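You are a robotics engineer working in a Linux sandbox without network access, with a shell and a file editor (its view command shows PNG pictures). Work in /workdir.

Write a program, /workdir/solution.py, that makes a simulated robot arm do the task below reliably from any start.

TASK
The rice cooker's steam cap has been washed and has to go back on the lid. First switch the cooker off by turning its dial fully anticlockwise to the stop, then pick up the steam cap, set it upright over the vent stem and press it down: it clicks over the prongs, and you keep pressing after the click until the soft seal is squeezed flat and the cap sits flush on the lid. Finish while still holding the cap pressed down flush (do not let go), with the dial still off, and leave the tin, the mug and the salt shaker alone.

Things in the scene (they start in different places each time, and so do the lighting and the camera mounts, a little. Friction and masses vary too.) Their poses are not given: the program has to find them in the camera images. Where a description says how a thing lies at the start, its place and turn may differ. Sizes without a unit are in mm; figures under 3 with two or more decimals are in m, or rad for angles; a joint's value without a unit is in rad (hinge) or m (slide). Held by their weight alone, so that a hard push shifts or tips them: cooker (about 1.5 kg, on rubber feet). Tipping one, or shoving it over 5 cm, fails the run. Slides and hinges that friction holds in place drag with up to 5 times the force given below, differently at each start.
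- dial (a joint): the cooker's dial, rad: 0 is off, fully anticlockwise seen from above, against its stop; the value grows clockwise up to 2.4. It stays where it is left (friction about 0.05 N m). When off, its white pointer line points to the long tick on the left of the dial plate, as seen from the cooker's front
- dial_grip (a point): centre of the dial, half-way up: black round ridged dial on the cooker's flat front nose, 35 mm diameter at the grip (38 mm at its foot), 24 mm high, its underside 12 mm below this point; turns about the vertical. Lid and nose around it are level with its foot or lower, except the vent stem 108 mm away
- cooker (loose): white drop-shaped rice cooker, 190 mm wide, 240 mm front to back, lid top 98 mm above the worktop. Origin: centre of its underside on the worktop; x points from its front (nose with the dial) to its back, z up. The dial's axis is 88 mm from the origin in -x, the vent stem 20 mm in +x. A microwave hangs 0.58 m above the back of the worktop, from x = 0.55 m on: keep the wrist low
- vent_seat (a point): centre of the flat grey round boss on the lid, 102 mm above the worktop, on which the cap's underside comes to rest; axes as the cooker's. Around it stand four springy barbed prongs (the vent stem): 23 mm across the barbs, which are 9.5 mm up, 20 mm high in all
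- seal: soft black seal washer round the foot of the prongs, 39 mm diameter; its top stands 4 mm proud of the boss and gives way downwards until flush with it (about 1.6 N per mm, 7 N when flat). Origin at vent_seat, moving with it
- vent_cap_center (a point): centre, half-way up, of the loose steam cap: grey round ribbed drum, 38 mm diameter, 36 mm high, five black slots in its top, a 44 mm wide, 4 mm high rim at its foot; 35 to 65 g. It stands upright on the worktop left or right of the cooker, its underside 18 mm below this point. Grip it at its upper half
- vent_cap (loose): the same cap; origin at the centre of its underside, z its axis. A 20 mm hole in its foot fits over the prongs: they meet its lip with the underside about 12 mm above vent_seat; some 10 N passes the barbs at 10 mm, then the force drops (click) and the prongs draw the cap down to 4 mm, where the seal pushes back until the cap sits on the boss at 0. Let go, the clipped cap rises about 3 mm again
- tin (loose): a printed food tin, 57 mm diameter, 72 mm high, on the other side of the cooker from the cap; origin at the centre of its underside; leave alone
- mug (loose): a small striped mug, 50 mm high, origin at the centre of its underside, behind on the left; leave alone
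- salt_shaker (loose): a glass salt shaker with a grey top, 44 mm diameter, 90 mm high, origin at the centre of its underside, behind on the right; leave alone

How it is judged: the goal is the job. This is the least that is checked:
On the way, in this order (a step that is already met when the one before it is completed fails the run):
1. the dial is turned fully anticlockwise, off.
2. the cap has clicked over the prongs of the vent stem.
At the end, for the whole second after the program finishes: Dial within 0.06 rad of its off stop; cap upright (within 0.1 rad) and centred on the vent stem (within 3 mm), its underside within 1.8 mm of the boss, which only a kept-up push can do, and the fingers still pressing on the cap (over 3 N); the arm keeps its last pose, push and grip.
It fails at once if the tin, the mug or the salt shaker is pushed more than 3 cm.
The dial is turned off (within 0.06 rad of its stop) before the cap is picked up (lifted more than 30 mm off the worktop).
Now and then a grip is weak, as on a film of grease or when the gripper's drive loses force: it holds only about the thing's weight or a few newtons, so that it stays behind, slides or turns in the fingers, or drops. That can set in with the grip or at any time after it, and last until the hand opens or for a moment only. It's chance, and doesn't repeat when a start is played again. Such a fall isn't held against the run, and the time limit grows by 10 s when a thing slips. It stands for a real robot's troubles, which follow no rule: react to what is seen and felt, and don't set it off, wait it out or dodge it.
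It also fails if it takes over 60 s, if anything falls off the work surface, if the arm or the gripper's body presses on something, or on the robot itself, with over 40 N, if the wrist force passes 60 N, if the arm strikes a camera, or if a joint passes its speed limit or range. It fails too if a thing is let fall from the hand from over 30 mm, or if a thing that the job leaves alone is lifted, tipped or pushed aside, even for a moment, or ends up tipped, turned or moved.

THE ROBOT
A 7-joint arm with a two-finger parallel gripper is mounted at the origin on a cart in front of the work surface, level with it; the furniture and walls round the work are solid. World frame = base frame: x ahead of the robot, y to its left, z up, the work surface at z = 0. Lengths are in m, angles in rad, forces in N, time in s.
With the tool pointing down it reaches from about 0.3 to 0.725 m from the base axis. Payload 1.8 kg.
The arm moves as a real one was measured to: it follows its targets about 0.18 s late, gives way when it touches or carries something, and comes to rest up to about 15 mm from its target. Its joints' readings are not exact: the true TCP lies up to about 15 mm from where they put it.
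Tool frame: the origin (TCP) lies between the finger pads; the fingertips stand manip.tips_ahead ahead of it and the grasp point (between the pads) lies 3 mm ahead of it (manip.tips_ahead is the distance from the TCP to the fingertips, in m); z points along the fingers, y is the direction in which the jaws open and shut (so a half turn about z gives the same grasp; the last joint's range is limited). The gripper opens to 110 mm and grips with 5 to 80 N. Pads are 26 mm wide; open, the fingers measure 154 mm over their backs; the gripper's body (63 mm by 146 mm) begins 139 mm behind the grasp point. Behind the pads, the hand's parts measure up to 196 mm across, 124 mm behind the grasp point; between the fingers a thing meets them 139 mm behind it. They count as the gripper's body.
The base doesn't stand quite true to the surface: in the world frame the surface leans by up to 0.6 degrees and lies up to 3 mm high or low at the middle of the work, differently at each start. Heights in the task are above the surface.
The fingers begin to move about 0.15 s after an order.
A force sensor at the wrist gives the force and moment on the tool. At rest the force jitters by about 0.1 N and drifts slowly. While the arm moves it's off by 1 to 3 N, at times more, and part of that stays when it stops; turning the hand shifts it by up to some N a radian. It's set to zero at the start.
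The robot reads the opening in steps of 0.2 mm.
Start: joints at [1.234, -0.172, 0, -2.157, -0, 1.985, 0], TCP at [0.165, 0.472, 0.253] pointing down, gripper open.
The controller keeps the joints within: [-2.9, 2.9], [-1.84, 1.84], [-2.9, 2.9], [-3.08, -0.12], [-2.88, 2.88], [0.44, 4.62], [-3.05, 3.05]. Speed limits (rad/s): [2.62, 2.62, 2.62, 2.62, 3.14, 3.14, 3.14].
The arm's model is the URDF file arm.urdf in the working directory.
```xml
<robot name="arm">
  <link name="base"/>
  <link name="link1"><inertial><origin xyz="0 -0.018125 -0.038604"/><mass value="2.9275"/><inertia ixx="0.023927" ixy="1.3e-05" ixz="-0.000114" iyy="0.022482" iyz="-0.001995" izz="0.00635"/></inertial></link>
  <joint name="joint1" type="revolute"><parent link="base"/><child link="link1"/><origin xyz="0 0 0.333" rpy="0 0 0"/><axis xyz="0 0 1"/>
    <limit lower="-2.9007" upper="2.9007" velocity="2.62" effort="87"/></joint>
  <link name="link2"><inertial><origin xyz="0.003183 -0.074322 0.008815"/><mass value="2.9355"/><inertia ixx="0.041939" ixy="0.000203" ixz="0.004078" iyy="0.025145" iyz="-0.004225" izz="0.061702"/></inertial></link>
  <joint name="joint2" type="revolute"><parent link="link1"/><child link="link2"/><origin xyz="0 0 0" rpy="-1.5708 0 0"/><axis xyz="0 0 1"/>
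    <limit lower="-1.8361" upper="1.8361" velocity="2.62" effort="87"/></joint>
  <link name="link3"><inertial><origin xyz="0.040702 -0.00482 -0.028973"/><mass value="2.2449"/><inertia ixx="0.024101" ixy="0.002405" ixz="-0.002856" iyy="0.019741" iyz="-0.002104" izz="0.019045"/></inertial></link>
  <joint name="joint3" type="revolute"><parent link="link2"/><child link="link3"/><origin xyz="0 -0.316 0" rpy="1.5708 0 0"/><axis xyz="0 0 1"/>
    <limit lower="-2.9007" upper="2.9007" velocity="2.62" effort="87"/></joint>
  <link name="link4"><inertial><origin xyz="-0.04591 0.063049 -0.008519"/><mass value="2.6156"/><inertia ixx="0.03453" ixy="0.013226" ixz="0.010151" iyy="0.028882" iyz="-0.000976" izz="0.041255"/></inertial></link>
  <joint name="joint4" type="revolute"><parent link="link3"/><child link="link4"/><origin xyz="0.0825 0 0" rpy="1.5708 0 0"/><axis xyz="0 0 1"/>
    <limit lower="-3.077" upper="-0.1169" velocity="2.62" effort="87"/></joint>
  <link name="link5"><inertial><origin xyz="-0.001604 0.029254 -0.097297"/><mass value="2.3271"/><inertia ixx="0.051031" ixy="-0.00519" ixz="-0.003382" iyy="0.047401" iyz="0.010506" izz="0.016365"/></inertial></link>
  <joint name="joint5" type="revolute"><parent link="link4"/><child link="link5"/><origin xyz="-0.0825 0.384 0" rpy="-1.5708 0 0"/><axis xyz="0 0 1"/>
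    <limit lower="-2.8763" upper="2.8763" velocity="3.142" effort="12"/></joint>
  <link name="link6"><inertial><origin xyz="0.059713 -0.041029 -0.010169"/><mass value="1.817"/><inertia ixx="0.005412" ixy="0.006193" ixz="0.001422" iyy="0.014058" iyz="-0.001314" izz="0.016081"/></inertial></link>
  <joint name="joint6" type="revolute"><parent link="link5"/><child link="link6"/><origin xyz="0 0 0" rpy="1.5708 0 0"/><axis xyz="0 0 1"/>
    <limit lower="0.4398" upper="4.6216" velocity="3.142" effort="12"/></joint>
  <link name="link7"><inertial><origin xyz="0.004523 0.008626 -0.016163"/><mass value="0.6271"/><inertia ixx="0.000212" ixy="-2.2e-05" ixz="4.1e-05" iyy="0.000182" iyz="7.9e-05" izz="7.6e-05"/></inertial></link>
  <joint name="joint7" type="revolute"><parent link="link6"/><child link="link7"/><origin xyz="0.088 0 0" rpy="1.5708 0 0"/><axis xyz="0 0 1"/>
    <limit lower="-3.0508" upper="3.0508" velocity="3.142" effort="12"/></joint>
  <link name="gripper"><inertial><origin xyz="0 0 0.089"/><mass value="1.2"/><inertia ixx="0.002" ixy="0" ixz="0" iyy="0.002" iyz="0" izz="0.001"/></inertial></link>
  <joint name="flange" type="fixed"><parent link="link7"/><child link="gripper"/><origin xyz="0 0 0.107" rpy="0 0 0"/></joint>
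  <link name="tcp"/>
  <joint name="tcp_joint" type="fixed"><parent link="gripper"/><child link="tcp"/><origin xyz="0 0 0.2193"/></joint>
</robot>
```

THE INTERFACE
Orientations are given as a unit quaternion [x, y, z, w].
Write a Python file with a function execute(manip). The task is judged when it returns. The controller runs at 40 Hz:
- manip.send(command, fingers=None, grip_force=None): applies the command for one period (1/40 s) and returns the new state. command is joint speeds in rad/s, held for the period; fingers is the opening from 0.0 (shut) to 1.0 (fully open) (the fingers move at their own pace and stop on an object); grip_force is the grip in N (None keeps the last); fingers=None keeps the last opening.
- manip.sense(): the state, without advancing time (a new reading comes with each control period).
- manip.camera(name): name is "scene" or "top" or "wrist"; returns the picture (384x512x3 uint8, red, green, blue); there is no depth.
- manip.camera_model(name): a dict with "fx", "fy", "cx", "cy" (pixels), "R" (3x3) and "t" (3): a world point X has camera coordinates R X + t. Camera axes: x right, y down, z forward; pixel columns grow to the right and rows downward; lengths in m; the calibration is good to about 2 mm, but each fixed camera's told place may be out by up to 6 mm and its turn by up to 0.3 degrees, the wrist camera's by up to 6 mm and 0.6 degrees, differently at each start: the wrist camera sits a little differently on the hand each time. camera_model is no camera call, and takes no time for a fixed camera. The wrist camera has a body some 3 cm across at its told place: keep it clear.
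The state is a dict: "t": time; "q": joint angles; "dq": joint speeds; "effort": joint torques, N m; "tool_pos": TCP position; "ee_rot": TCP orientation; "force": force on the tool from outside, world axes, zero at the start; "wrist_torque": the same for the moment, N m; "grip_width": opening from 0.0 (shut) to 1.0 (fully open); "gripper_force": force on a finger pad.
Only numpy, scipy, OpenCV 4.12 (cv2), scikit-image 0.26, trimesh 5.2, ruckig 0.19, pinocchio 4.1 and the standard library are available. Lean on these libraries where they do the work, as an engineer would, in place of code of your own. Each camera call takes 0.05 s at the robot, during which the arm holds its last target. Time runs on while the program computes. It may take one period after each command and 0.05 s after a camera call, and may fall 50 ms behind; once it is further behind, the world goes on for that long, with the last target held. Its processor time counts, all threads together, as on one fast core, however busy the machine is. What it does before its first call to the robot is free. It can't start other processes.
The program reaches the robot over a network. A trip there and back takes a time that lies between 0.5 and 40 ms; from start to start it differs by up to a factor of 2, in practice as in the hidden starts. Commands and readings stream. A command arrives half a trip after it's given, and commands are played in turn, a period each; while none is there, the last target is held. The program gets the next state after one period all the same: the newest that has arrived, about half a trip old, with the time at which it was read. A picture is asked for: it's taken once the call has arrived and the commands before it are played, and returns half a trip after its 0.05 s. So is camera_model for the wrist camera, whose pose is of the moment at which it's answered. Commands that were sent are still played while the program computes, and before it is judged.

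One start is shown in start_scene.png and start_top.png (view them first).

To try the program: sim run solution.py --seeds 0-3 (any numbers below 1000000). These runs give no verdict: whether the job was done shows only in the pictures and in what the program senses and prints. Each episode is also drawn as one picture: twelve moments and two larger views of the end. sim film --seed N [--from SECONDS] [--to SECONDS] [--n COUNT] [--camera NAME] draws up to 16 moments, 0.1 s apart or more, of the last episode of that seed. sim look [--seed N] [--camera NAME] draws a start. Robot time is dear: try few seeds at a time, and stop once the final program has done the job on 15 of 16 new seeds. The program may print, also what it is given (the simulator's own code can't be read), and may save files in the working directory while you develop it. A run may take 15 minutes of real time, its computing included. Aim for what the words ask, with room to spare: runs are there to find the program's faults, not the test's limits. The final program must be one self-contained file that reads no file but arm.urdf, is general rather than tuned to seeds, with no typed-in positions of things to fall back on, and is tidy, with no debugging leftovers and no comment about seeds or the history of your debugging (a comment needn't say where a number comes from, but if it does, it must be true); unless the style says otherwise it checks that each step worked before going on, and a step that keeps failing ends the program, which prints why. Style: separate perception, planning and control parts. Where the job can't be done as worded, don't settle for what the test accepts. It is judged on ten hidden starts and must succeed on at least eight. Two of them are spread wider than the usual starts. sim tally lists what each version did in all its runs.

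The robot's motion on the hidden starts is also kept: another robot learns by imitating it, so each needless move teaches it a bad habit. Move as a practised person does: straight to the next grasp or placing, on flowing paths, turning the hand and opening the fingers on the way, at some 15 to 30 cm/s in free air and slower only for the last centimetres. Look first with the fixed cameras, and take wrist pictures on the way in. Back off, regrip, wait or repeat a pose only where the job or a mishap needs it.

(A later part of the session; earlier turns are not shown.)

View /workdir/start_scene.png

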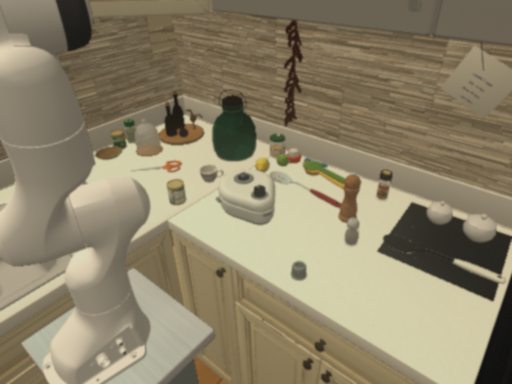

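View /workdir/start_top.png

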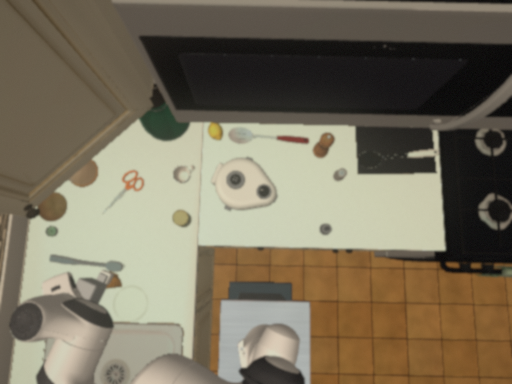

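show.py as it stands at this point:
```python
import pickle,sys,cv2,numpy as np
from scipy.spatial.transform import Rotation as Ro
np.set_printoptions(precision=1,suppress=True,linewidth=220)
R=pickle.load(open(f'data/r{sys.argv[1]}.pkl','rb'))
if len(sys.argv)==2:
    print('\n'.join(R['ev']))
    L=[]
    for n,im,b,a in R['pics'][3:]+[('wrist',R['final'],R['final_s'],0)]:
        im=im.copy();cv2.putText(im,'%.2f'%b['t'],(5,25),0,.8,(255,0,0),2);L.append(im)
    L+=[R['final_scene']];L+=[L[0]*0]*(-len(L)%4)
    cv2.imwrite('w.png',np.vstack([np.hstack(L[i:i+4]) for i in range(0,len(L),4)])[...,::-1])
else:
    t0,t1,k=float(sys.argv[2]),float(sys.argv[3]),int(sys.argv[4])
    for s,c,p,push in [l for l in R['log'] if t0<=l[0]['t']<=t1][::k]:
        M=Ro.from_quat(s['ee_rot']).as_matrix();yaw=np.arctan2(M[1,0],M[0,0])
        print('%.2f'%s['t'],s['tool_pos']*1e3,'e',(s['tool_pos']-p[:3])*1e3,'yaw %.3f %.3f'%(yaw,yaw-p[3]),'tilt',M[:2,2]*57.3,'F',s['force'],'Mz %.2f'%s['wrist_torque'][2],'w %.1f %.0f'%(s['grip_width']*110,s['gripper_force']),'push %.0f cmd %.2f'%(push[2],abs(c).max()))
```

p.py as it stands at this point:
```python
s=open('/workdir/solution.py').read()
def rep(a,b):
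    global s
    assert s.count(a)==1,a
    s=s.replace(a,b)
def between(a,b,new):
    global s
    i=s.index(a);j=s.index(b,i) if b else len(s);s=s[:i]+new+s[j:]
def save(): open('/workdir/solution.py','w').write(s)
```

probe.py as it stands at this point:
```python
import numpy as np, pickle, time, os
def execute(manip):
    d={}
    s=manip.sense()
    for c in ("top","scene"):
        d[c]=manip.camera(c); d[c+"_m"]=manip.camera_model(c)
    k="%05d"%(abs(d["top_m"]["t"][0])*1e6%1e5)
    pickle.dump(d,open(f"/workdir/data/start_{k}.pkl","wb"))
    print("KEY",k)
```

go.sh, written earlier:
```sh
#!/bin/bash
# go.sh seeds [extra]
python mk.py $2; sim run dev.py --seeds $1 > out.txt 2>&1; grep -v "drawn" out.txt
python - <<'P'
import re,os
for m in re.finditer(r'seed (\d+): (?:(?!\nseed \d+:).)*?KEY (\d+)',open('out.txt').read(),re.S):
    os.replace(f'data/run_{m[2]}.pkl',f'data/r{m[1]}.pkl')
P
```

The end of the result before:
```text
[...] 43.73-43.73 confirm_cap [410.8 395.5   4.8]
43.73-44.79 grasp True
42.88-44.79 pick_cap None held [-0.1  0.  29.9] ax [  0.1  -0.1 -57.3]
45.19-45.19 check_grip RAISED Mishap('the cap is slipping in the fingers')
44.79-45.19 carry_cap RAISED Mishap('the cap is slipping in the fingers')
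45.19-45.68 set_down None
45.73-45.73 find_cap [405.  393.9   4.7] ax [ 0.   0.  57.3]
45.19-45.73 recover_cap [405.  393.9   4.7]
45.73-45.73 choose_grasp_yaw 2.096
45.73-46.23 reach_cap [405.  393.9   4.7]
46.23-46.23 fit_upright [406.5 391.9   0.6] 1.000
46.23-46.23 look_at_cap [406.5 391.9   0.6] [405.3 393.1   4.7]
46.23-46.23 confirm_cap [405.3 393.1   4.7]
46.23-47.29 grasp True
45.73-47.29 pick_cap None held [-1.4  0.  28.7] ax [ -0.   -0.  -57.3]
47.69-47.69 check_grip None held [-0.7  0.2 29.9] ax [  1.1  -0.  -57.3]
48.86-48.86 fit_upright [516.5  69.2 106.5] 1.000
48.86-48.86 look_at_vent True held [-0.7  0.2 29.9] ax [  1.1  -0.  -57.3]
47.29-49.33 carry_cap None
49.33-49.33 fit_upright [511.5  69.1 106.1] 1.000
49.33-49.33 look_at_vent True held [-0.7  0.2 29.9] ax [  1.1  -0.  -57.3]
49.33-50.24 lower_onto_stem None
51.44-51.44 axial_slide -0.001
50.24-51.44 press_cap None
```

```bash
cd /workdir && python show.py 20 43.7 45.8 3 | tail -30; cat > t20.py <<'E'
import pickle,cv2,numpy as np
out=[]
for seed,ts in ((20,(43.73,45.19,45.73,47.69)),(21,(26.23,27.67,28.18,30.19))):
    R=pickle.load(open(f'data/r{seed}.pkl','rb'));row=[]
    for t in ts:
        p=min((p for p in R['pics'] if p[0]=='wrist'),key=lambda p:abs(p[2]['t']-t))
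        row.append(cv2.resize(p[1][150:290,190:330,::-1],None,fx=3.4,fy=3.4,interpolation=cv2.INTER_CUBIC))
    out.append(np.hstack(row))
cv2.imwrite('w.png',np.vstack(out))
E
python t20.py
```

View /workdir/w.png

```text
43.70 [414.2 393.7  98.4] e [ 1.6  2.2 -1.2] yaw 2.096 0.003 tilt [-0.1  0. ] F [-0.  -0.4 -1.1] Mz -0.01 w 65.9 0 push 0 cmd 0.06
43.84 [413.1 392.7  84.7] e [0.5 1.2 0.2] yaw 2.096 0.003 tilt [-0.2 -0. ] F [-0.6 -0.5 -1.5] Mz -0.01 w 65.9 0 push 0 cmd 0.17
43.92 [412.7 392.3  83.4] e [0.1 0.8 1.2] yaw 2.096 0.003 tilt [-0.2 -0. ] F [-0.8 -0.4 -0.3] Mz -0.01 w 65.9 0 push 0 cmd 0.45
43.99 [412.6 392.4  83.2] e [0.1 0.7 1.6] yaw 2.096 0.003 tilt [-0.2 -0. ] F [-0.6 -0.7  1. ] Mz 0.00 w 65.9 0 push 0 cmd 0.34
44.07 [412.2 393.4  81.1] e [0.2 0.4 1.2] yaw 2.095 0.001 tilt [-0.2 -0. ] F [-0.7 -0.8  1.6] Mz -0.01 w 65.9 0 push 0 cmd 0.34
44.14 [411.8 394.9  75.6] e [0.6 0.2 0.4] yaw 2.093 -0.000 tilt [-0.2 -0. ] F [-1.  -0.3  1.2] Mz 0.01 w 65.9 0 push 0 cmd 0.25
44.22 [411.7 395.7  67.2] e [ 0.9  0.2 -0.4] yaw 2.094 0.000 tilt [-0.1  0. ] F [-0.5 -0.4  0.5] Mz -0.02 w 65.9 0 push 0 cmd 0.23
44.29 [411.7 395.7  57.7] e [ 0.8  0.2 -1. ] yaw 2.094 0.000 tilt [-0.1  0. ] F [-0.7 -0.4 -0.2] Mz -0.01 w 65.9 0 push 0 cmd 0.14
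44.37 [411.5 395.5  48.5] e [ 0.6  0.  -1.2] yaw 2.094 0.000 tilt [-0.1  0. ] F [-0.8 -0.8  0. ] Mz -0.01 w 65.9 0 push 0 cmd 0.05
44.44 [411.3 395.5  40.9] e [ 0.4  0.  -0.6] yaw 2.094 0.000 tilt [-0.1  0. ] F [-0.1 -0.4 -0.6] Mz 0.01 w 65.9 0 push 0 cmd 0.03
44.52 [411.3 395.7  36.3] e [0.4 0.2 0.6] yaw 2.094 0.001 tilt [-0.1  0. ] F [-0.8 -0.6 -1.1] Mz 0.00 w 65.9 0 push 0 cmd 0.08
44.59 [411.3 395.8  34.8] e [0.4 0.4 1.5] yaw 2.095 0.001 tilt [-0.1  0. ] F [-0.6 -0.2 -0.5] Mz -0.00 w 65.9 0 push 0 cmd 0.04
44.67 [411.3 395.8  34.7] e [0.4 0.4 1.9] yaw 2.095 0.001 tilt [-0.1  0. ] F [-0.7 -0.3  0.5] Mz -0.02 w 65.4 0 push 0 cmd 0.02
44.74 [411.2 395.8  34.7] e [0.4 0.3 1.9] yaw 2.095 0.002 tilt [-0.1  0. ] F [-0.8 -0.5  0.3] Mz -0.01 w 46.2 0 push 0 cmd 0.01
44.82 [411.2 395.8  34.7] e [0.4 0.3 1.9] yaw 2.095 0.002 tilt [-0.1  0. ] F [-0.7 -0.2  0.8] Mz 0.00 w 31.5 45 push 0 cmd 0.01
44.89 [411.2 395.8  34.7] e [0.4 0.3 1.9] yaw 2.095 0.002 tilt [-0.1  0. ] F [-0.6 -0.2  0.7] Mz -0.01 w 31.5 45 push 0 cmd 0.26
44.97 [411.2 395.8  34.7] e [0.4 0.3 1.8] yaw 2.095 0.002 tilt [-0.1  0. ] F [-0.9 -0.5  1. ] Mz -0.01 w 33.7 14 push 0 cmd 0.27
45.04 [411.3 395.9  34.9] e [0.4 0.4 1.1] yaw 2.095 0.002 tilt [-0.1  0. ] F [-1.  -0.6 -0.5] Mz -0.01 w 36.1 2 push 0 cmd 0.45
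45.12 [411.4 396.1  37. ] e [ 0.6  0.6 -0.3] yaw 2.096 0.002 tilt [-0.   0.1] F [-0.6 -0.4 -1.4] Mz -0.02 w 36.3 2 push 0 cmd 0.57
45.19 [411.2 395.9  43.4] e [ 0.3  0.4 -1.7] yaw 2.096 0.002 tilt [0.  0.1] F [-0.1 -0.1 -1.9] Mz -0.02 w 36.3 2 push 0 cmd 0.59
45.33 [409.5 394.3  68.8] e [ -2.2   1.8 -17.8] yaw 2.096 0.002 tilt [-0.  0.] F [-0.5 -0.5  0.4] Mz -0.01 w 16.0 0 push 0 cmd 0.33
45.41 [409.1 394.   83.4] e [-0.4 -0.4 14.7] yaw 2.096 0.000 tilt [0.1 0.2] F [-0.7 -1.   1.6] Mz -0.01 w 3.3 0 push 0 cmd 0.64
45.48 [409.9 394.7  92.2] e [ 0.4  0.4 23.4] yaw 2.096 0.000 tilt [0.4 0.5] F [-0.4 -0.6  3.9] Mz -0.01 w 0.7 0 push 0 cmd 0.31
45.56 [409.8 394.5  90.2] e [ 0.2  0.2 21.5] yaw 2.096 0.000 tilt [0.4 0.5] F [-0.7 -0.7  2.9] Mz -0.01 w 12.0 0 push 0 cmd 0.05
45.63 [408.4 393.1  80. ] e [-1.1 -1.2 11.3] yaw 2.096 0.000 tilt [0.1 0.1] F [-0.5 -0.5  0.6] Mz -0.01 w 39.2 0 push 0 cmd 0.16
45.71 [407.2 391.8  67.5] e [-2.4 -2.5 -1.3] yaw 2.097 0.001 tilt [-0.3 -0.3] F [-1.5 -0.3 -1.3] Mz -0.02 w 60.0 0 push 0 cmd 0.23
```

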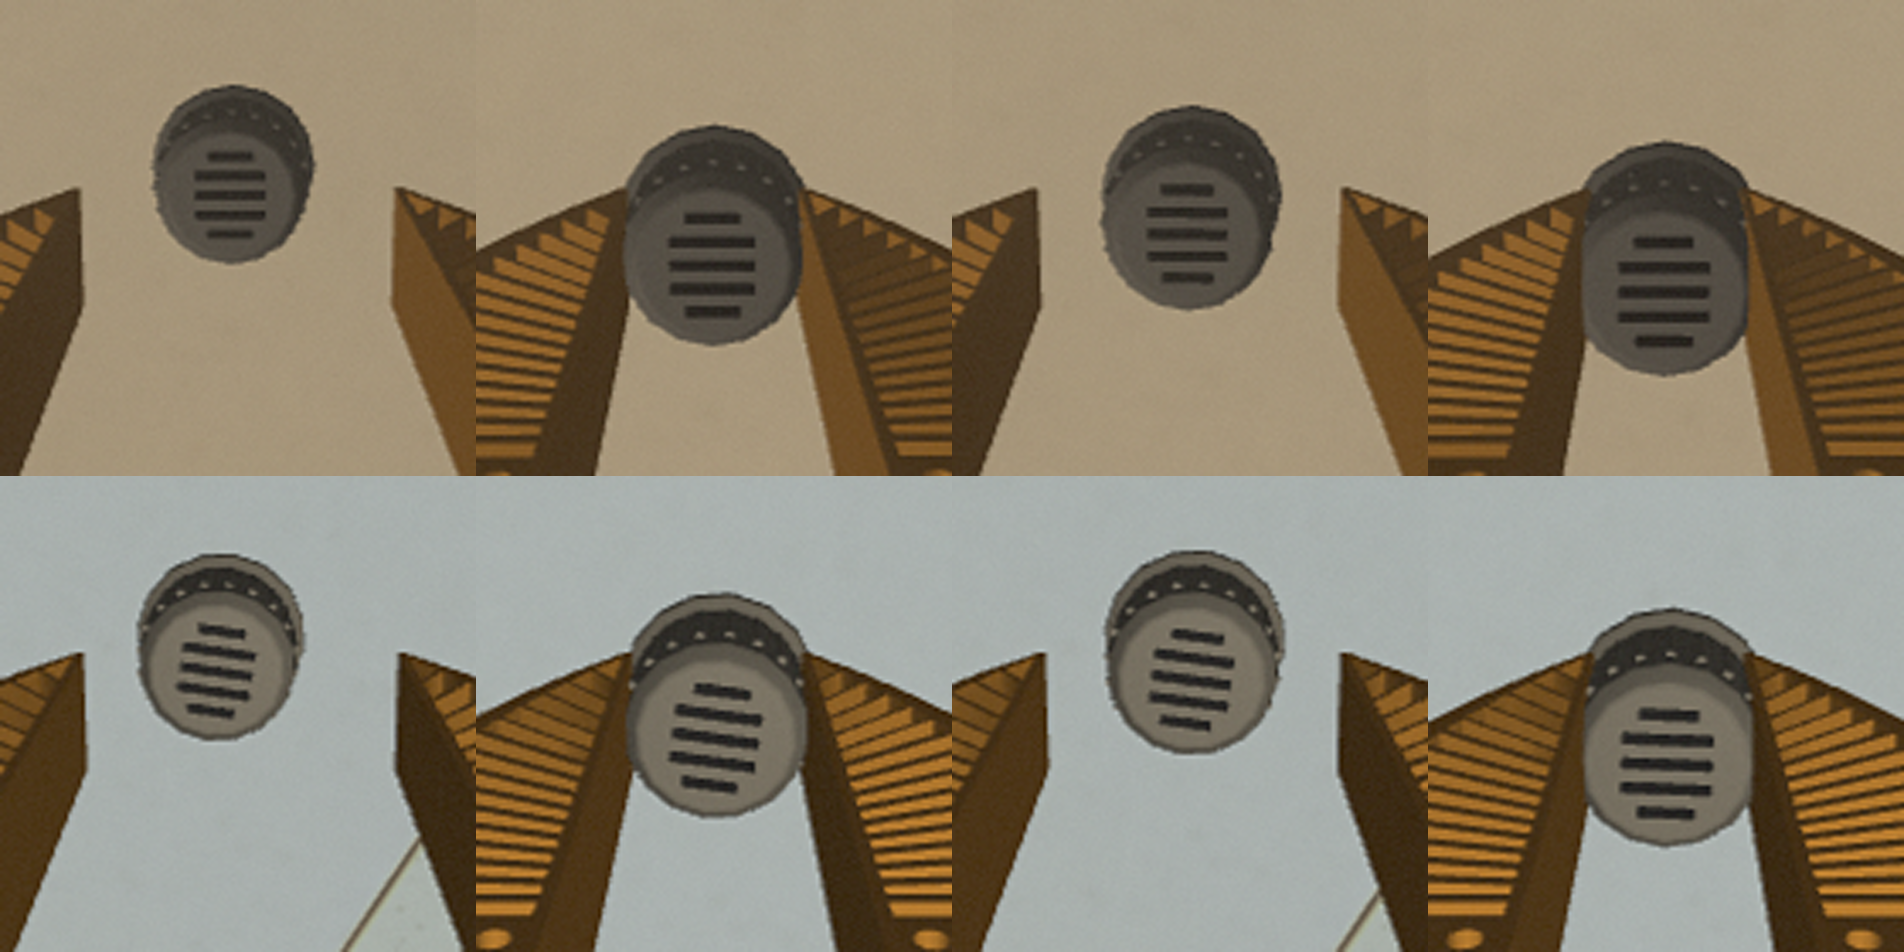

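```bash
cd /workdir && cat > x_weak.py <<'E'

# fault injection: the first dial grip and the first press lose their hold until the hand opens
_send=Proxy.send;F={}
def arm_on(name):
    f=getattr(Job,name)
    def g(s,*a):
        if name not in F: F[name]=1;F['on']=(name,s.arm.clock)
        return f(s,*a)
    setattr(Job,name,g)
arm_on('turn_to_stop');arm_on('press_cap')
def send(s,c,fingers=None,grip_force=None):
    a=CUR['job'].arm;mode=int(abs(REC['top']['t'][0])*1e6)%3
    if 'on' in F:
        name,t=F['on']
        if fingers: del F['on'];print('released',name,mode)
        elif name=='turn_to_stop' and a.clock>t+.4:
            if mode==0: grip_force=5
            else: fingers=.039/.11
        elif name=='press_cap':
            if mode==0: grip_force=5
            elif mode==1: fingers=.046/.11
            elif a.clock>t+.5: fingers=.046/.11
    return _send(s,c,fingers,grip_force)
Proxy.send=send
E
python - <<'E'
import pickle
for s in range(24):
    try:
        R=pickle.load(open(f'/workdir/data/r{s}.pkl','rb'));print(s,int(abs(R['top']['t'][0])*1e6)%3,end='; ')
    except Exception as e: pass
E
```

```text
0 1; 1 2; 2 0; 3 2; 4 0; 5 1; 6 0; 7 1; 8 0; 9 2; 10 0; 11 1; 12 0; 13 0; 14 0; 15 2; 16 2; 17 2; 18 1; 19 2; 20 2; 21 1;
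```

```bash
cd /workdir && ./go.sh 4,5,9 x_weak.py; for s in 4 5 9; do echo == $s; python show.py $s | grep -v "fly_to\|hover\|fit_upright"; done
```

```text
seed 4: ran (16.82 s)
  peaks (forces smoothed over 0.04 s; joint_speed as a share of its limit): {'wrist_N': 18.51, 'joint_speed': 0.51}
  printed:
    released turn_to_stop 0
    Recovering: the dial is still 0.55 rad from off.
    Done: dial off, cap seated and held down with 18 N.
    DONE
    KEY 53004 t 15.3 force [-1.8  0.4 18.2]
seed 5: ran (19.79 s)
  peaks (forces smoothed over 0.04 s; joint_speed as a share of its limit): {'wrist_N': 19.99, 'joint_speed': 0.41}
  printed:
    released turn_to_stop 1
    Recovering: the dial is still 0.50 rad from off.
    Recovering: the fingers have slid down the cap.
    released press_cap 1
    Done: dial off, cap seated and held down with 18 N.
    DONE
    KEY 50563 t 18.3 force [-0.5  0.9 19.8]
seed 9: ran (19.96 s)
  peaks (forces smoothed over 0.04 s; joint_speed as a share of its limit): {'wrist_N': 18.95, 'joint_speed': 0.51}
  printed:
    released turn_to_stop 2
    Recovering: the dial is still 0.94 rad from off.
    Recovering: the fingers have slid down the cap.
    released press_cap 2
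    Done: dial off, cap seated and held down with 18 N.
    DONE
    KEY 53246 t 18.4 force [-1.2  0.4 18.8]
3 run
== 4
0.00-0.00 find_cooker [550.  -35.3  98. ] [602.8  57.2 102. ]
2.30-2.30 dial_angle 1.392
2.30-2.30 look_at_cooker 1.392
2.87-2.87 dial_angle 1.401
2.87-2.87 look_at_cooker 1.401
2.87-2.87 read_dial 1.401
0.00-2.87 reach_dial 1.401
2.87-3.83 grasp True
3.83-6.33 turn_to_stop False
6.38-6.38 dial_angle 0.551
6.38-6.38 look_at_cooker 0.551
6.38-6.38 read_dial 0.551
6.38-6.58 release None
6.60-7.05 grasp True
7.05-8.38 turn_to_stop True
8.43-8.43 dial_angle -0.012
8.43-8.43 look_at_cooker -0.012
8.43-8.43 read_dial -0.012
8.43-8.58 release None
0.00-8.58 switch_off None
8.58-8.58 choose_grasp_yaw 1.777
9.81-9.81 look_at_cap [ 495.2 -217.5    8.4] [ 495.1 -215.8   11.6]
8.58-10.18 reach_cap [ 495.2 -217.5    9.7]
10.18-10.18 look_at_cap [ 493.3 -214.3   10.1] [ 493.4 -214.2    8.7]
10.18-10.18 confirm_cap [ 493.4 -214.2    8.7]
10.18-11.24 grasp True
8.58-11.24 pick_cap None held [-0.3  0.  27.8] ax [  0.1  -0.1 -57.3]
11.64-11.64 check_grip None held [ 0.9 -0.1 28.8] ax [  0.7  -0.1 -57.3]
12.66-12.66 look_at_vent True held [ 0.9 -0.1 28.8] ax [  0.7  -0.1 -57.3]
11.24-13.07 carry_cap None
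13.07-13.07 look_at_vent True held [ 0.9 -0.1 28.8] ax [  0.7  -0.1 -57.3]
13.07-14.06 lower_onto_stem None
15.31-15.31 axial_slide 0.000
14.06-15.31 press_cap None
== 5
0.00-0.00 find_cooker [455.  -34.7  98. ] [496.7  63.8 102. ]
2.10-2.10 dial_angle 0.758
2.10-2.10 look_at_cooker 0.758
2.69-2.69 dial_angle 0.768
2.69-2.69 look_at_cooker 0.768
2.69-2.69 read_dial 0.768
0.00-2.69 reach_dial 0.768
2.69-3.66 grasp True
3.66-5.81 turn_to_stop False
5.86-5.86 dial_angle 0.495
5.86-5.86 look_at_cooker 0.495
5.86-5.86 read_dial 0.495
5.86-6.05 release None
6.08-6.42 grasp True
6.42-7.70 turn_to_stop True
7.75-7.75 dial_angle 0.003
7.75-7.75 look_at_cooker 0.003
7.75-7.75 read_dial 0.003
7.75-7.92 release None
0.00-7.92 switch_off None
7.92-7.92 choose_grasp_yaw 1.078
10.02-10.02 look_at_cap [366.  396.3  11.2] [362.8 397.1   8.4]
7.92-10.36 reach_cap [366.  396.3   2.9]
10.36-10.36 look_at_cap [366.8 399.1  11.8] [365.9 395.9   6.6]
10.36-10.36 confirm_cap [365.9 395.9   6.6]
10.36-11.40 grasp True
7.92-11.40 pick_cap None held [-0.4  0.  28.7] ax [ -0.1  -0.  -57.3]
11.80-11.80 check_grip None held [ 2.5  0.3 28.8] ax [ -1.7  -0.8 -57.3]
13.06-13.06 look_at_vent False held [ 2.5  0.3 28.8] ax [ -1.7  -0.8 -57.3]
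11.40-13.47 carry_cap None
13.47-13.47 look_at_vent True held [ 2.5  0.3 28.8] ax [ -1.7  -0.8 -57.3]
13.47-14.39 lower_onto_stem None
15.57-15.57 axial_slide 0.013
14.39-15.57 press_cap RAISED Mishap('the fingers have slid down the cap')
15.57-15.91 release None
15.91-15.91 find_cap [506.4  55.1 116.9] ax [ 0.   0.  57.3]
15.57-15.91 recover_cap [506.4  55.1 116.9]
15.91-16.74 grasp True
15.91-16.74 regrip_on_stem None held [-0.6  0.1 29. ] ax [  0.2   0.2 -57.3]
18.28-18.28 axial_slide -0.000
16.74-18.28 press_cap None
== 9
0.00-0.00 find_cooker [482.8 -31.6  98. ] [493.8  75.3 102. ]
2.18-2.18 dial_angle 1.234
2.18-2.18 look_at_cooker 1.234
2.78-2.78 dial_angle 1.253
2.78-2.78 look_at_cooker 1.253
2.78-2.78 read_dial 1.253
0.00-2.78 reach_dial 1.253
2.78-3.76 grasp True
3.76-6.18 turn_to_stop False
6.23-6.23 dial_angle 0.937
6.23-6.23 look_at_cooker 0.937
6.23-6.23 read_dial 0.937
6.23-6.43 release None
6.46-6.83 grasp True
6.83-8.36 turn_to_stop True
8.41-8.41 dial_angle -0.016
8.41-8.41 look_at_cooker -0.016
8.41-8.41 read_dial -0.016
8.41-8.58 release None
0.00-8.58 switch_off None
8.58-8.58 choose_grasp_yaw 2.069
10.48-10.48 look_at_cap [534.6 347.8   1.7] [538.2 347.7   4. ]
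8.58-10.84 reach_cap [534.6 347.8   6.6]
10.84-10.84 look_at_cap [535.9 346.    3.9] [535.5 346.3   5.2]
10.84-10.84 confirm_cap [535.5 346.3   5.2]
10.84-11.92 grasp True
8.58-11.92 pick_cap None held [-0.7  0.  27.8] ax [ -0.   -0.1 -57.3]
12.32-12.32 check_grip None held [-0.4  0.2 28.6] ax [  0.7  -0.6 -57.3]
13.32-13.32 look_at_vent False held [-0.4  0.2 28.6] ax [  0.7  -0.6 -57.3]
11.92-13.75 carry_cap None
13.75-13.75 look_at_vent True held [-0.4  0.2 28.6] ax [  0.7  -0.6 -57.3]
13.75-14.62 lower_onto_stem None
16.07-16.07 axial_slide 0.010
14.62-16.07 press_cap RAISED Mishap('the fingers have slid down the cap')
16.07-16.43 release None
16.43-16.43 find_cap [493.2  69.4 110.5] ax [ 0.   0.  57.3]
16.07-16.43 recover_cap [493.2  69.4 110.5]
16.43-17.28 grasp True
16.43-17.28 regrip_on_stem None held [ 0.1 -0.3 36.4] ax [ -0.1   0.4 -57.3]
18.43-18.43 axial_slide -0.001
17.28-18.43 press_cap None
```

```bash
cd /workdir && python - <<'E'
import ast,re,collections
s=open('solution.py').read();t=ast.parse(s)
names=collections.Counter(re.findall(r'[A-Za-z_]\w*',s))
for n in ast.walk(t):
    if isinstance(n,(ast.FunctionDef,ast.ClassDef)) and names[n.name]<2: print('unused',n.name)
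    if isinstance(n,ast.Name) and isinstance(n.ctx,ast.Store) and names[n.id]<2: print('unused',n.id)
    if isinstance(n,ast.Attribute) and isinstance(n.ctx,ast.Store) and names[n.attr]<2: print('unused',n.attr)
for f in ast.walk(t):
    if isinstance(f,ast.FunctionDef):
        st={n.id for n in ast.walk(f) if isinstance(n,ast.Name) and isinstance(n.ctx,ast.Store)}|{a.arg for a in f.args.args}
        ld={n.id for n in ast.walk(f) if isinstance(n,ast.Name) and isinstance(n.ctx,ast.Load)}
        if st-ld-{'_'}: print(f.name,st-ld)
for i,l in enumerate(s.split('\n'),1):
    if len(l)>120: print(i,len(l),l)
E
grep -n "TIPS_AHEAD =\|tips_ahead" solution.py; grep -rn "tips_ahead" probe.py ex1.py 2>/dev/null | head; python - <<'E'
import pickle
d=pickle.load(open('/workdir/data/s0.pkl','rb'));print({k:(v if not hasattr(v,'shape') and not isinstance(v,(dict,tuple,list)) else type(v)) for k,v in d.items()})
E
```

```text
unused execute
unused target_position
unused max_velocity
unused max_acceleration
unused max_jerk
643 122         for pose in np.vstack([np.linspace(start, above[0], 3), np.linspace(*above, 10), np.linspace(above[1], goal, 3)]):
1063 124         descent = arm.move([Z], min(cap[Z] + CAP_HOVER, arm.path.goal[Z]), start=max(travel.end - 0.9, rise.end), speed=0.2)
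27:TIPS_AHEAD = 0.022
{'top': <class 'numpy.ndarray'>, 'top_m': <class 'dict'>, 'scene': <class 'numpy.ndarray'>, 'scene_m': <class 'dict'>}
```

```bash
cd /workdir && python - <<'E'
from p import *
rep("""        for pose in np.vstack([np.linspace(start, above[0], 3), np.linspace(*above, 10), np.linspace(above[1], goal, 3)]):
""","""        legs = [np.linspace(start, above[0], 3), np.linspace(*above, 10), np.linspace(above[1], goal, 3)]
        for pose in np.vstack(legs):
""")
rep("""        descent = arm.move([Z], min(cap[Z] + CAP_HOVER, arm.path.goal[Z]), start=max(travel.end - 0.9, rise.end), speed=0.2)
""","""        hover_height = min(cap[Z] + CAP_HOVER, arm.path.goal[Z])
        descent = arm.move([Z], hover_height, start=max(travel.end - 0.9, rise.end), speed=0.2)
""")
rep("TIPS_AHEAD = 0.022\n","TIPS_AHEAD = 0.022  # manip.tips_ahead\n")
save()
E
echo 'def execute(manip): print(manip.tips_ahead)' > probe.py; sim run probe.py --seeds 0-1 | grep -v drawn; sim run solution.py --seeds 100-103
```

```text
seed 0: ran (1.3 s)
  peaks (forces smoothed over 0.04 s; joint_speed as a share of its limit): {'wrist_N': 0.1, 'joint_speed': 0.0}
  printed:
    0.022
seed 1: ran (1.3 s)
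  peaks (forces smoothed over 0.04 s; joint_speed as a share of its limit): {'wrist_N': 0.09, 'joint_speed': 0.0}
  printed:
    0.022
2 run
seed 100: ran (15.06 s)
  peaks (forces smoothed over 0.04 s; joint_speed as a share of its limit): {'wrist_N': 18.45, 'joint_speed': 0.51}
  printed:
    Done: dial off, cap seated and held down with 18 N.
seed 101: ran (13.81 s)
  peaks (forces smoothed over 0.04 s; joint_speed as a share of its limit): {'wrist_N': 18.88, 'joint_speed': 0.44}
  printed:
    Done: dial off, cap seated and held down with 19 N.
seed 102: ran (14.09 s)
  peaks (forces smoothed over 0.04 s; joint_speed as a share of its limit): {'wrist_N': 18.7, 'joint_speed': 0.34}
  printed:
    Done: dial off, cap seated and held down with 18 N.
seed 103: ran (15.71 s)
  peaks (forces smoothed over 0.04 s; joint_speed as a share of its limit): {'wrist_N': 18.17, 'joint_speed': 0.32}
  printed:
    Done: dial off, cap seated and held down with 18 N.
seed 100 drawn, picture: /workdir/pics/film_70_100.png
seed 101 drawn, picture: /workdir/pics/film_70_101.png
seed 102 drawn, picture: /workdir/pics/film_70_102.png
seed 103 drawn, picture: /workdir/pics/film_70_103.png
4 run
```

View /workdir/pics/film_70_100.png

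```bash
cd /workdir && sim run solution.py --seeds 104-109
```

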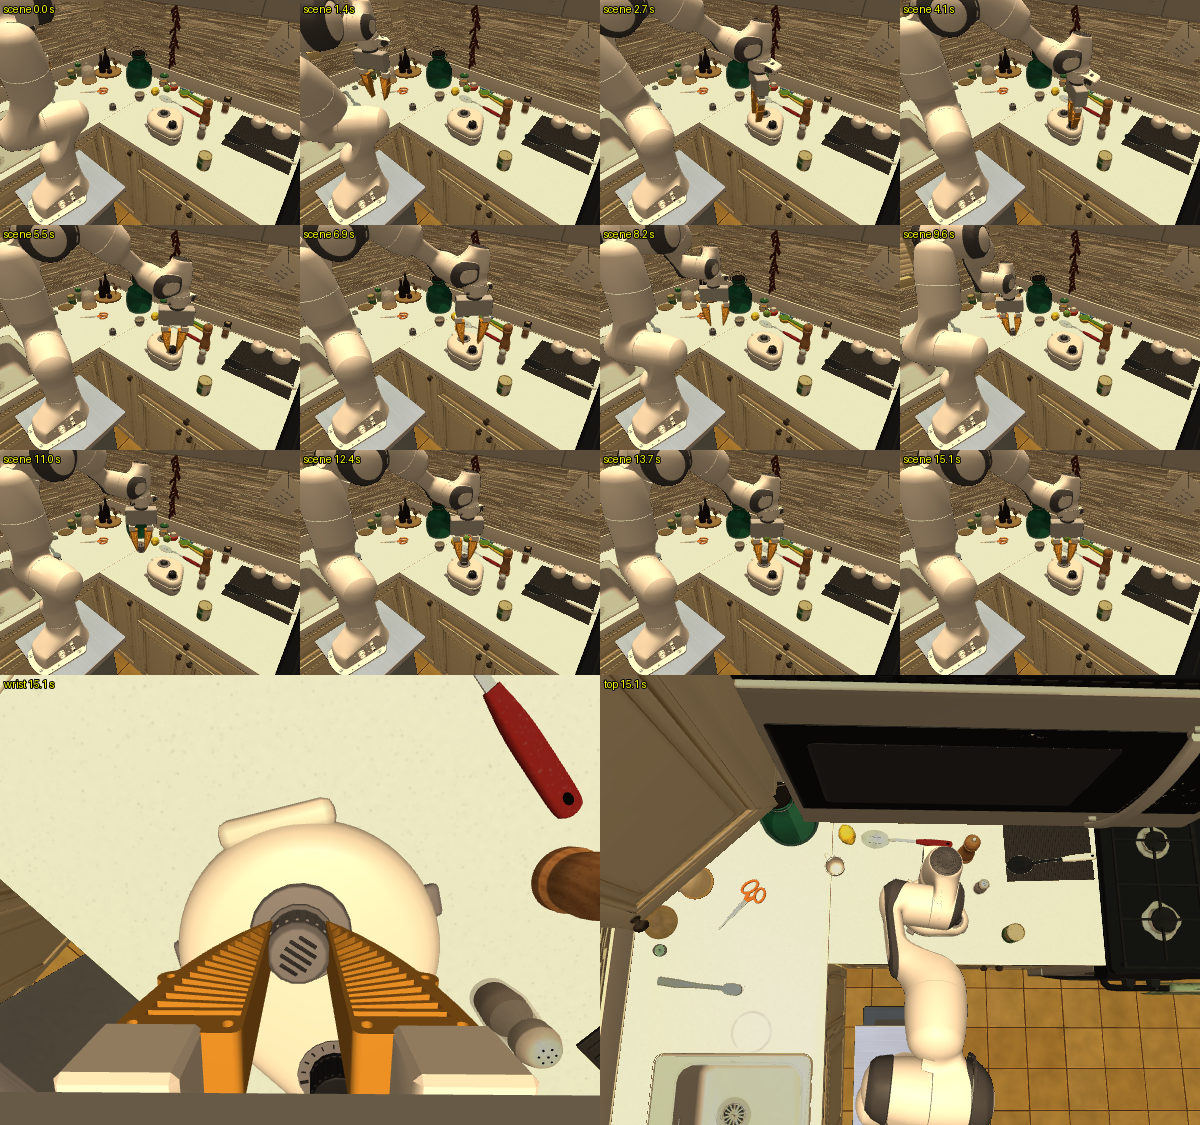

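```text
seed 104: ran (14.31 s)
  peaks (forces smoothed over 0.04 s; joint_speed as a share of its limit): {'wrist_N': 18.33, 'joint_speed': 0.4}
  printed:
    Done: dial off, cap seated and held down with 19 N.
seed 105: ran (14.84 s)
  peaks (forces smoothed over 0.04 s; joint_speed as a share of its limit): {'wrist_N': 19.02, 'joint_speed': 0.5}
  printed:
    Done: dial off, cap seated and held down with 18 N.
seed 106: ran (16.02 s)
  peaks (forces smoothed over 0.04 s; joint_speed as a share of its limit): {'wrist_N': 18.3, 'joint_speed': 0.4}
  printed:
    Done: dial off, cap seated and held down with 18 N.
seed 107: ran (14.54 s)
  peaks (forces smoothed over 0.04 s; joint_speed as a share of its limit): {'wrist_N': 17.88, 'joint_speed': 0.51}
  printed:
    Done: dial off, cap seated and held down with 18 N.
seed 108: ran (13.92 s)
  peaks (forces smoothed over 0.04 s; joint_speed as a share of its limit): {'wrist_N': 18.94, 'joint_speed': 0.5}
  printed:
    Done: dial off, cap seated and held down with 18 N.
seed 109: ran (14.79 s)
  peaks (forces smoothed over 0.04 s; joint_speed as a share of its limit): {'wrist_N': 18.52, 'joint_speed': 0.32}
  printed:
    Done: dial off, cap seated and held down with 18 N.
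seed 104 drawn, picture: /workdir/pics/film_76_104.png
seed 105 drawn, picture: /workdir/pics/film_76_105.png
seed 106 drawn, picture: /workdir/pics/film_76_106.png
seed 107 drawn, picture: /workdir/pics/film_76_107.png
seed 108 drawn, picture: /workdir/pics/film_76_108.png
seed 109 drawn, picture: /workdir/pics/film_76_109.png
6 run
```

```bash
cd /workdir && sim run solution.py --seeds 110-115; sim tally | tail -6
```

```text
seed 110: ran (15.81 s)
  peaks (forces smoothed over 0.04 s; joint_speed as a share of its limit): {'wrist_N': 18.76, 'joint_speed': 0.5}
  printed:
    Done: dial off, cap seated and held down with 19 N.
seed 111: ran (16.19 s)
  peaks (forces smoothed over 0.04 s; joint_speed as a share of its limit): {'wrist_N': 18.38, 'joint_speed': 0.49}
  printed:
    Done: dial off, cap seated and held down with 18 N.
seed 112: ran (14.1 s)
  peaks (forces smoothed over 0.04 s; joint_speed as a share of its limit): {'wrist_N': 18.44, 'joint_speed': 0.42}
  printed:
    Done: dial off, cap seated and held down with 19 N.
seed 113: ran (13.99 s)
  peaks (forces smoothed over 0.04 s; joint_speed as a share of its limit): {'wrist_N': 18.38, 'joint_speed': 0.51}
  printed:
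    Done: dial off, cap seated and held down with 19 N.
seed 114: ran (15.2 s)
  peaks (forces smoothed over 0.04 s; joint_speed as a share of its limit): {'wrist_N': 19.09, 'joint_speed': 0.5}
  printed:
    Done: dial off, cap seated and held down with 18 N.
seed 115: ran (14.78 s)
  peaks (forces smoothed over 0.04 s; joint_speed as a share of its limit): {'wrist_N': 18.14, 'joint_speed': 0.45}
  printed:
    Done: dial off, cap seated and held down with 18 N.
seed 110 drawn, picture: /workdir/pics/film_82_110.png
seed 111 drawn, picture: /workdir/pics/film_82_111.png
seed 112 drawn, picture: /workdir/pics/film_82_112.png
seed 113 drawn, picture: /workdir/pics/film_82_113.png
seed 114 drawn, picture: /workdir/pics/film_82_114.png
seed 115 drawn, picture: /workdir/pics/film_82_115.png
6 run
version 10, dev.py: 5 runs, on seeds 16,18-21; peak wrist force 19 N, highest fall 99 mm, largest shift of a thing to be left alone 0 mm
version 11, dev.py: 2 runs, on seeds 20-21; peak wrist force 47 N, highest fall 83 mm, largest shift of a thing to be left alone 0 mm
version 12, dev.py: 1 runs, on seeds 20; peak wrist force 18 N, highest fall 30 mm, largest shift of a thing to be left alone 0 mm
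version 13, dev.py: 3 runs, on seeds 4-5,9; peak wrist force 20 N, highest fall 0 mm, largest shift of a thing to be left alone 0 mm
version 14, probe.py: 2 runs, on seeds 0-1; peak wrist force 0 N, highest fall 0 mm, largest shift of a thing to be left alone 0 mm
version 15, solution.py as it stands: 16 runs, on seeds 100-115; peak wrist force 19 N, highest fall 0 mm, largest shift of a thing to be left alone 0 mm
```

```bash
cd /workdir && python - <<'E'
import cv2,glob,numpy as np
t=[]
for s in range(100,116):
    im=cv2.imread(glob.glob(f'pics/film_*_{s}.png')[0])[675+170:675+420,175:425]
    im=cv2.resize(im,None,fx=1.8,fy=1.8,interpolation=cv2.INTER_CUBIC);cv2.putText(im,str(s),(5,25),0,.8,(0,0,255),2);t.append(im)
cv2.imwrite('w.png',np.vstack([np.hstack(t[i:i+4]) for i in range(0,16,4)]))
E
```

View /workdir/w.png

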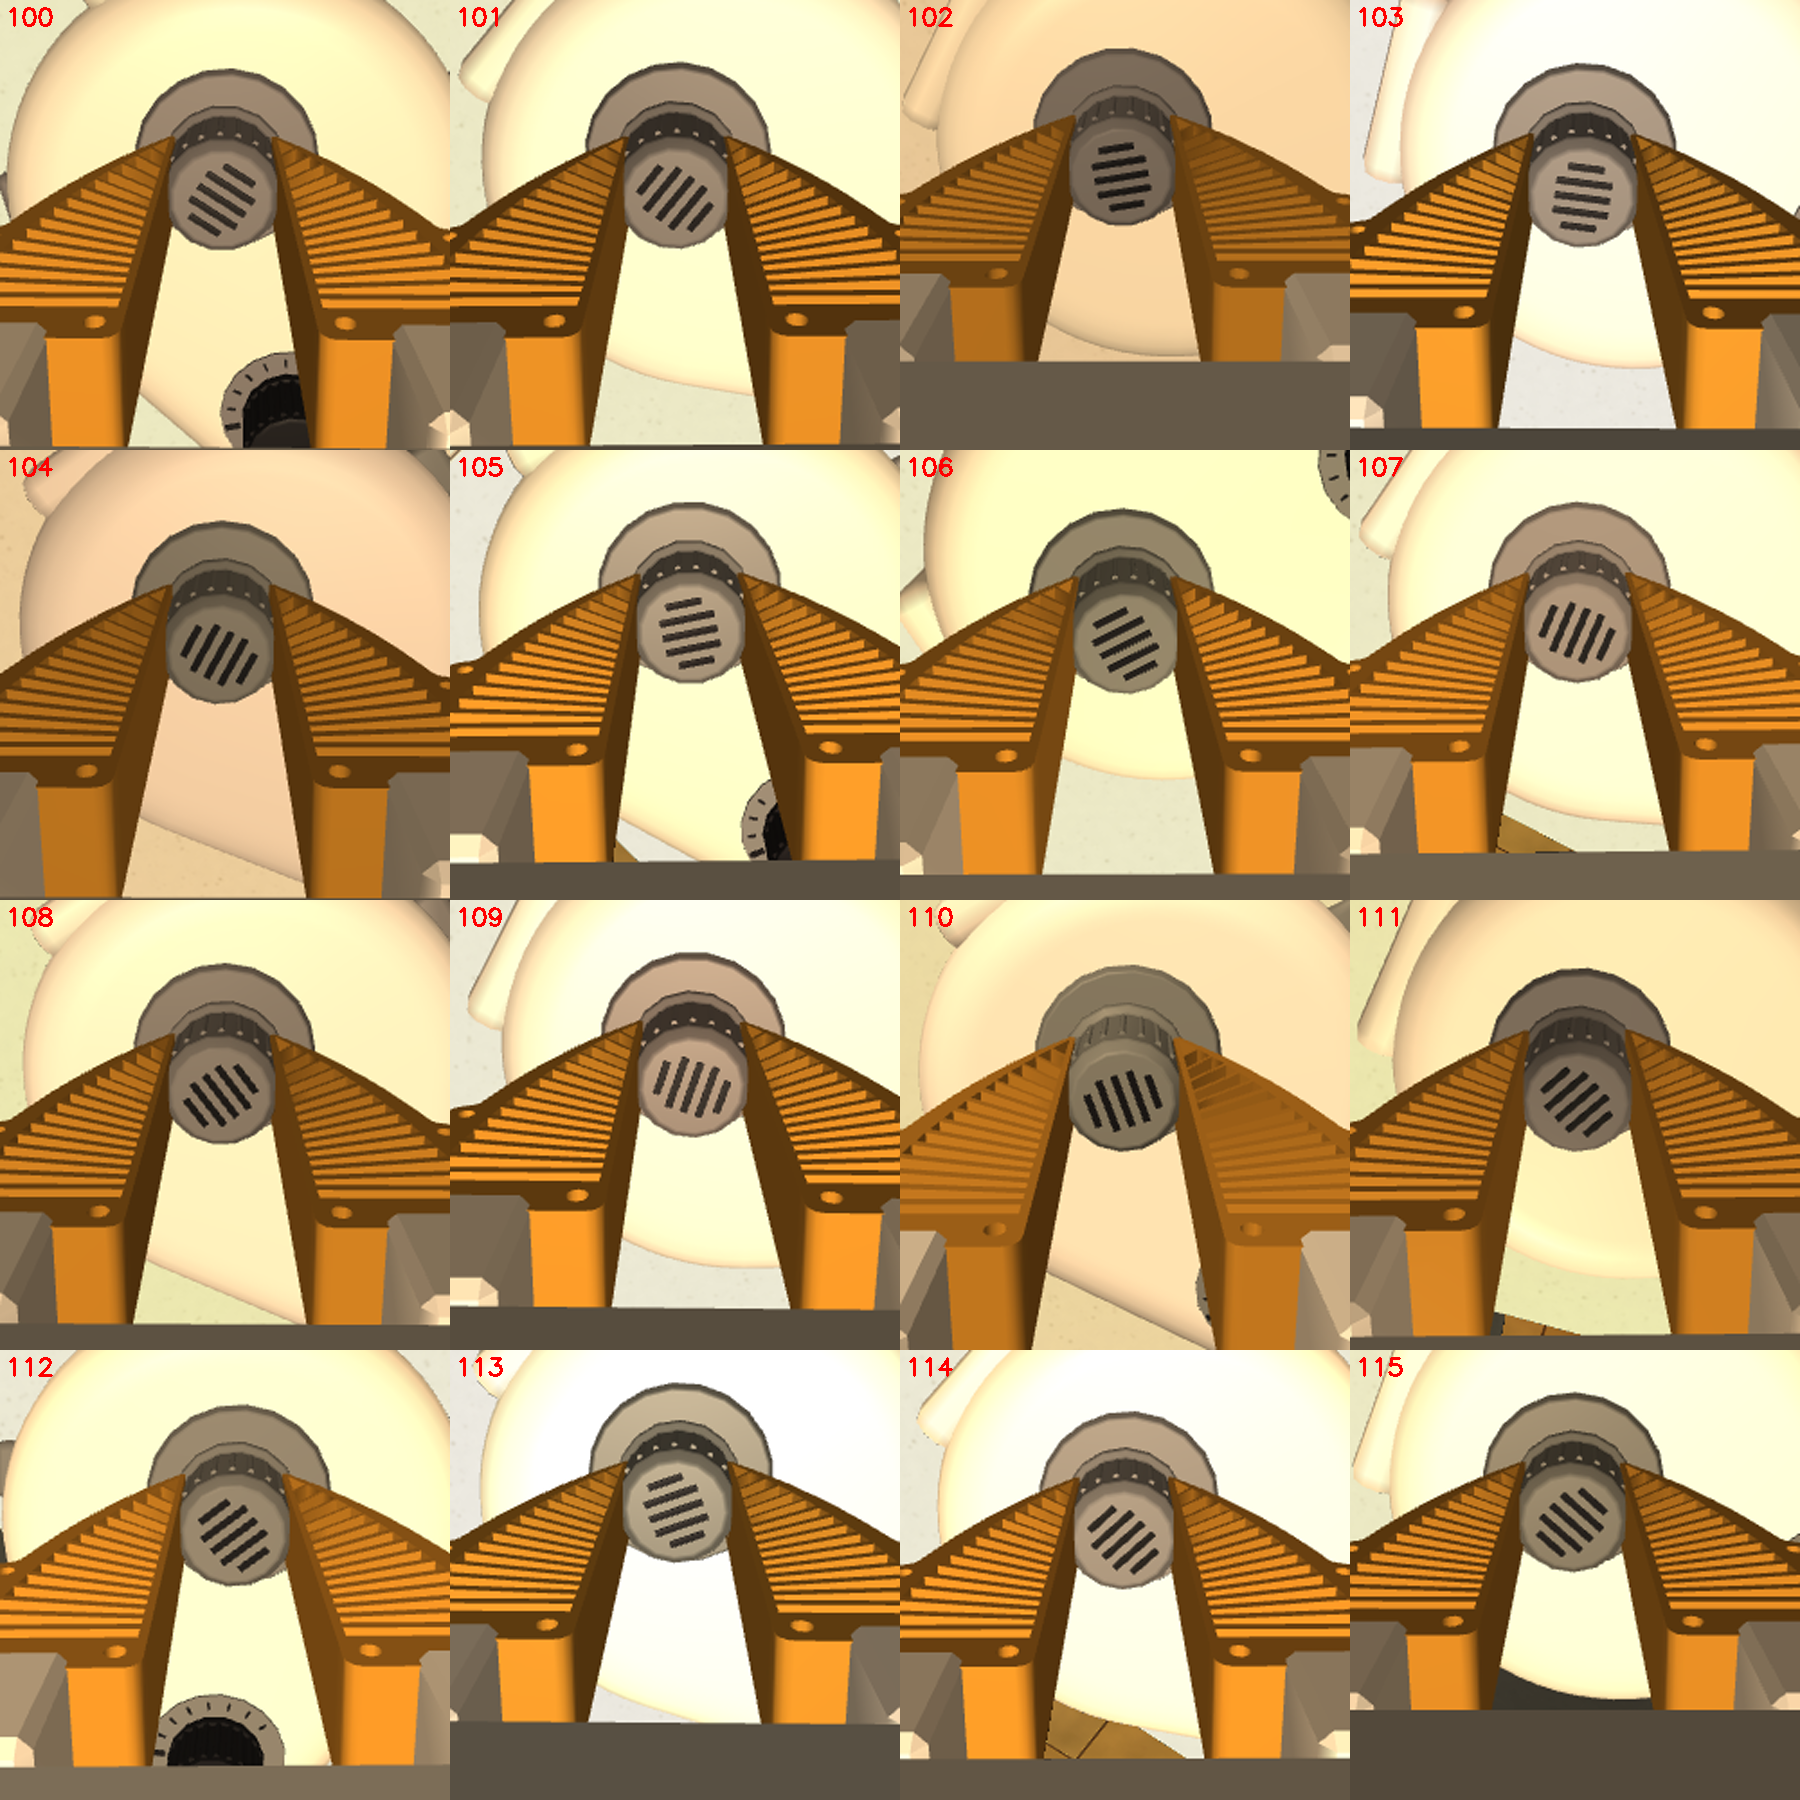

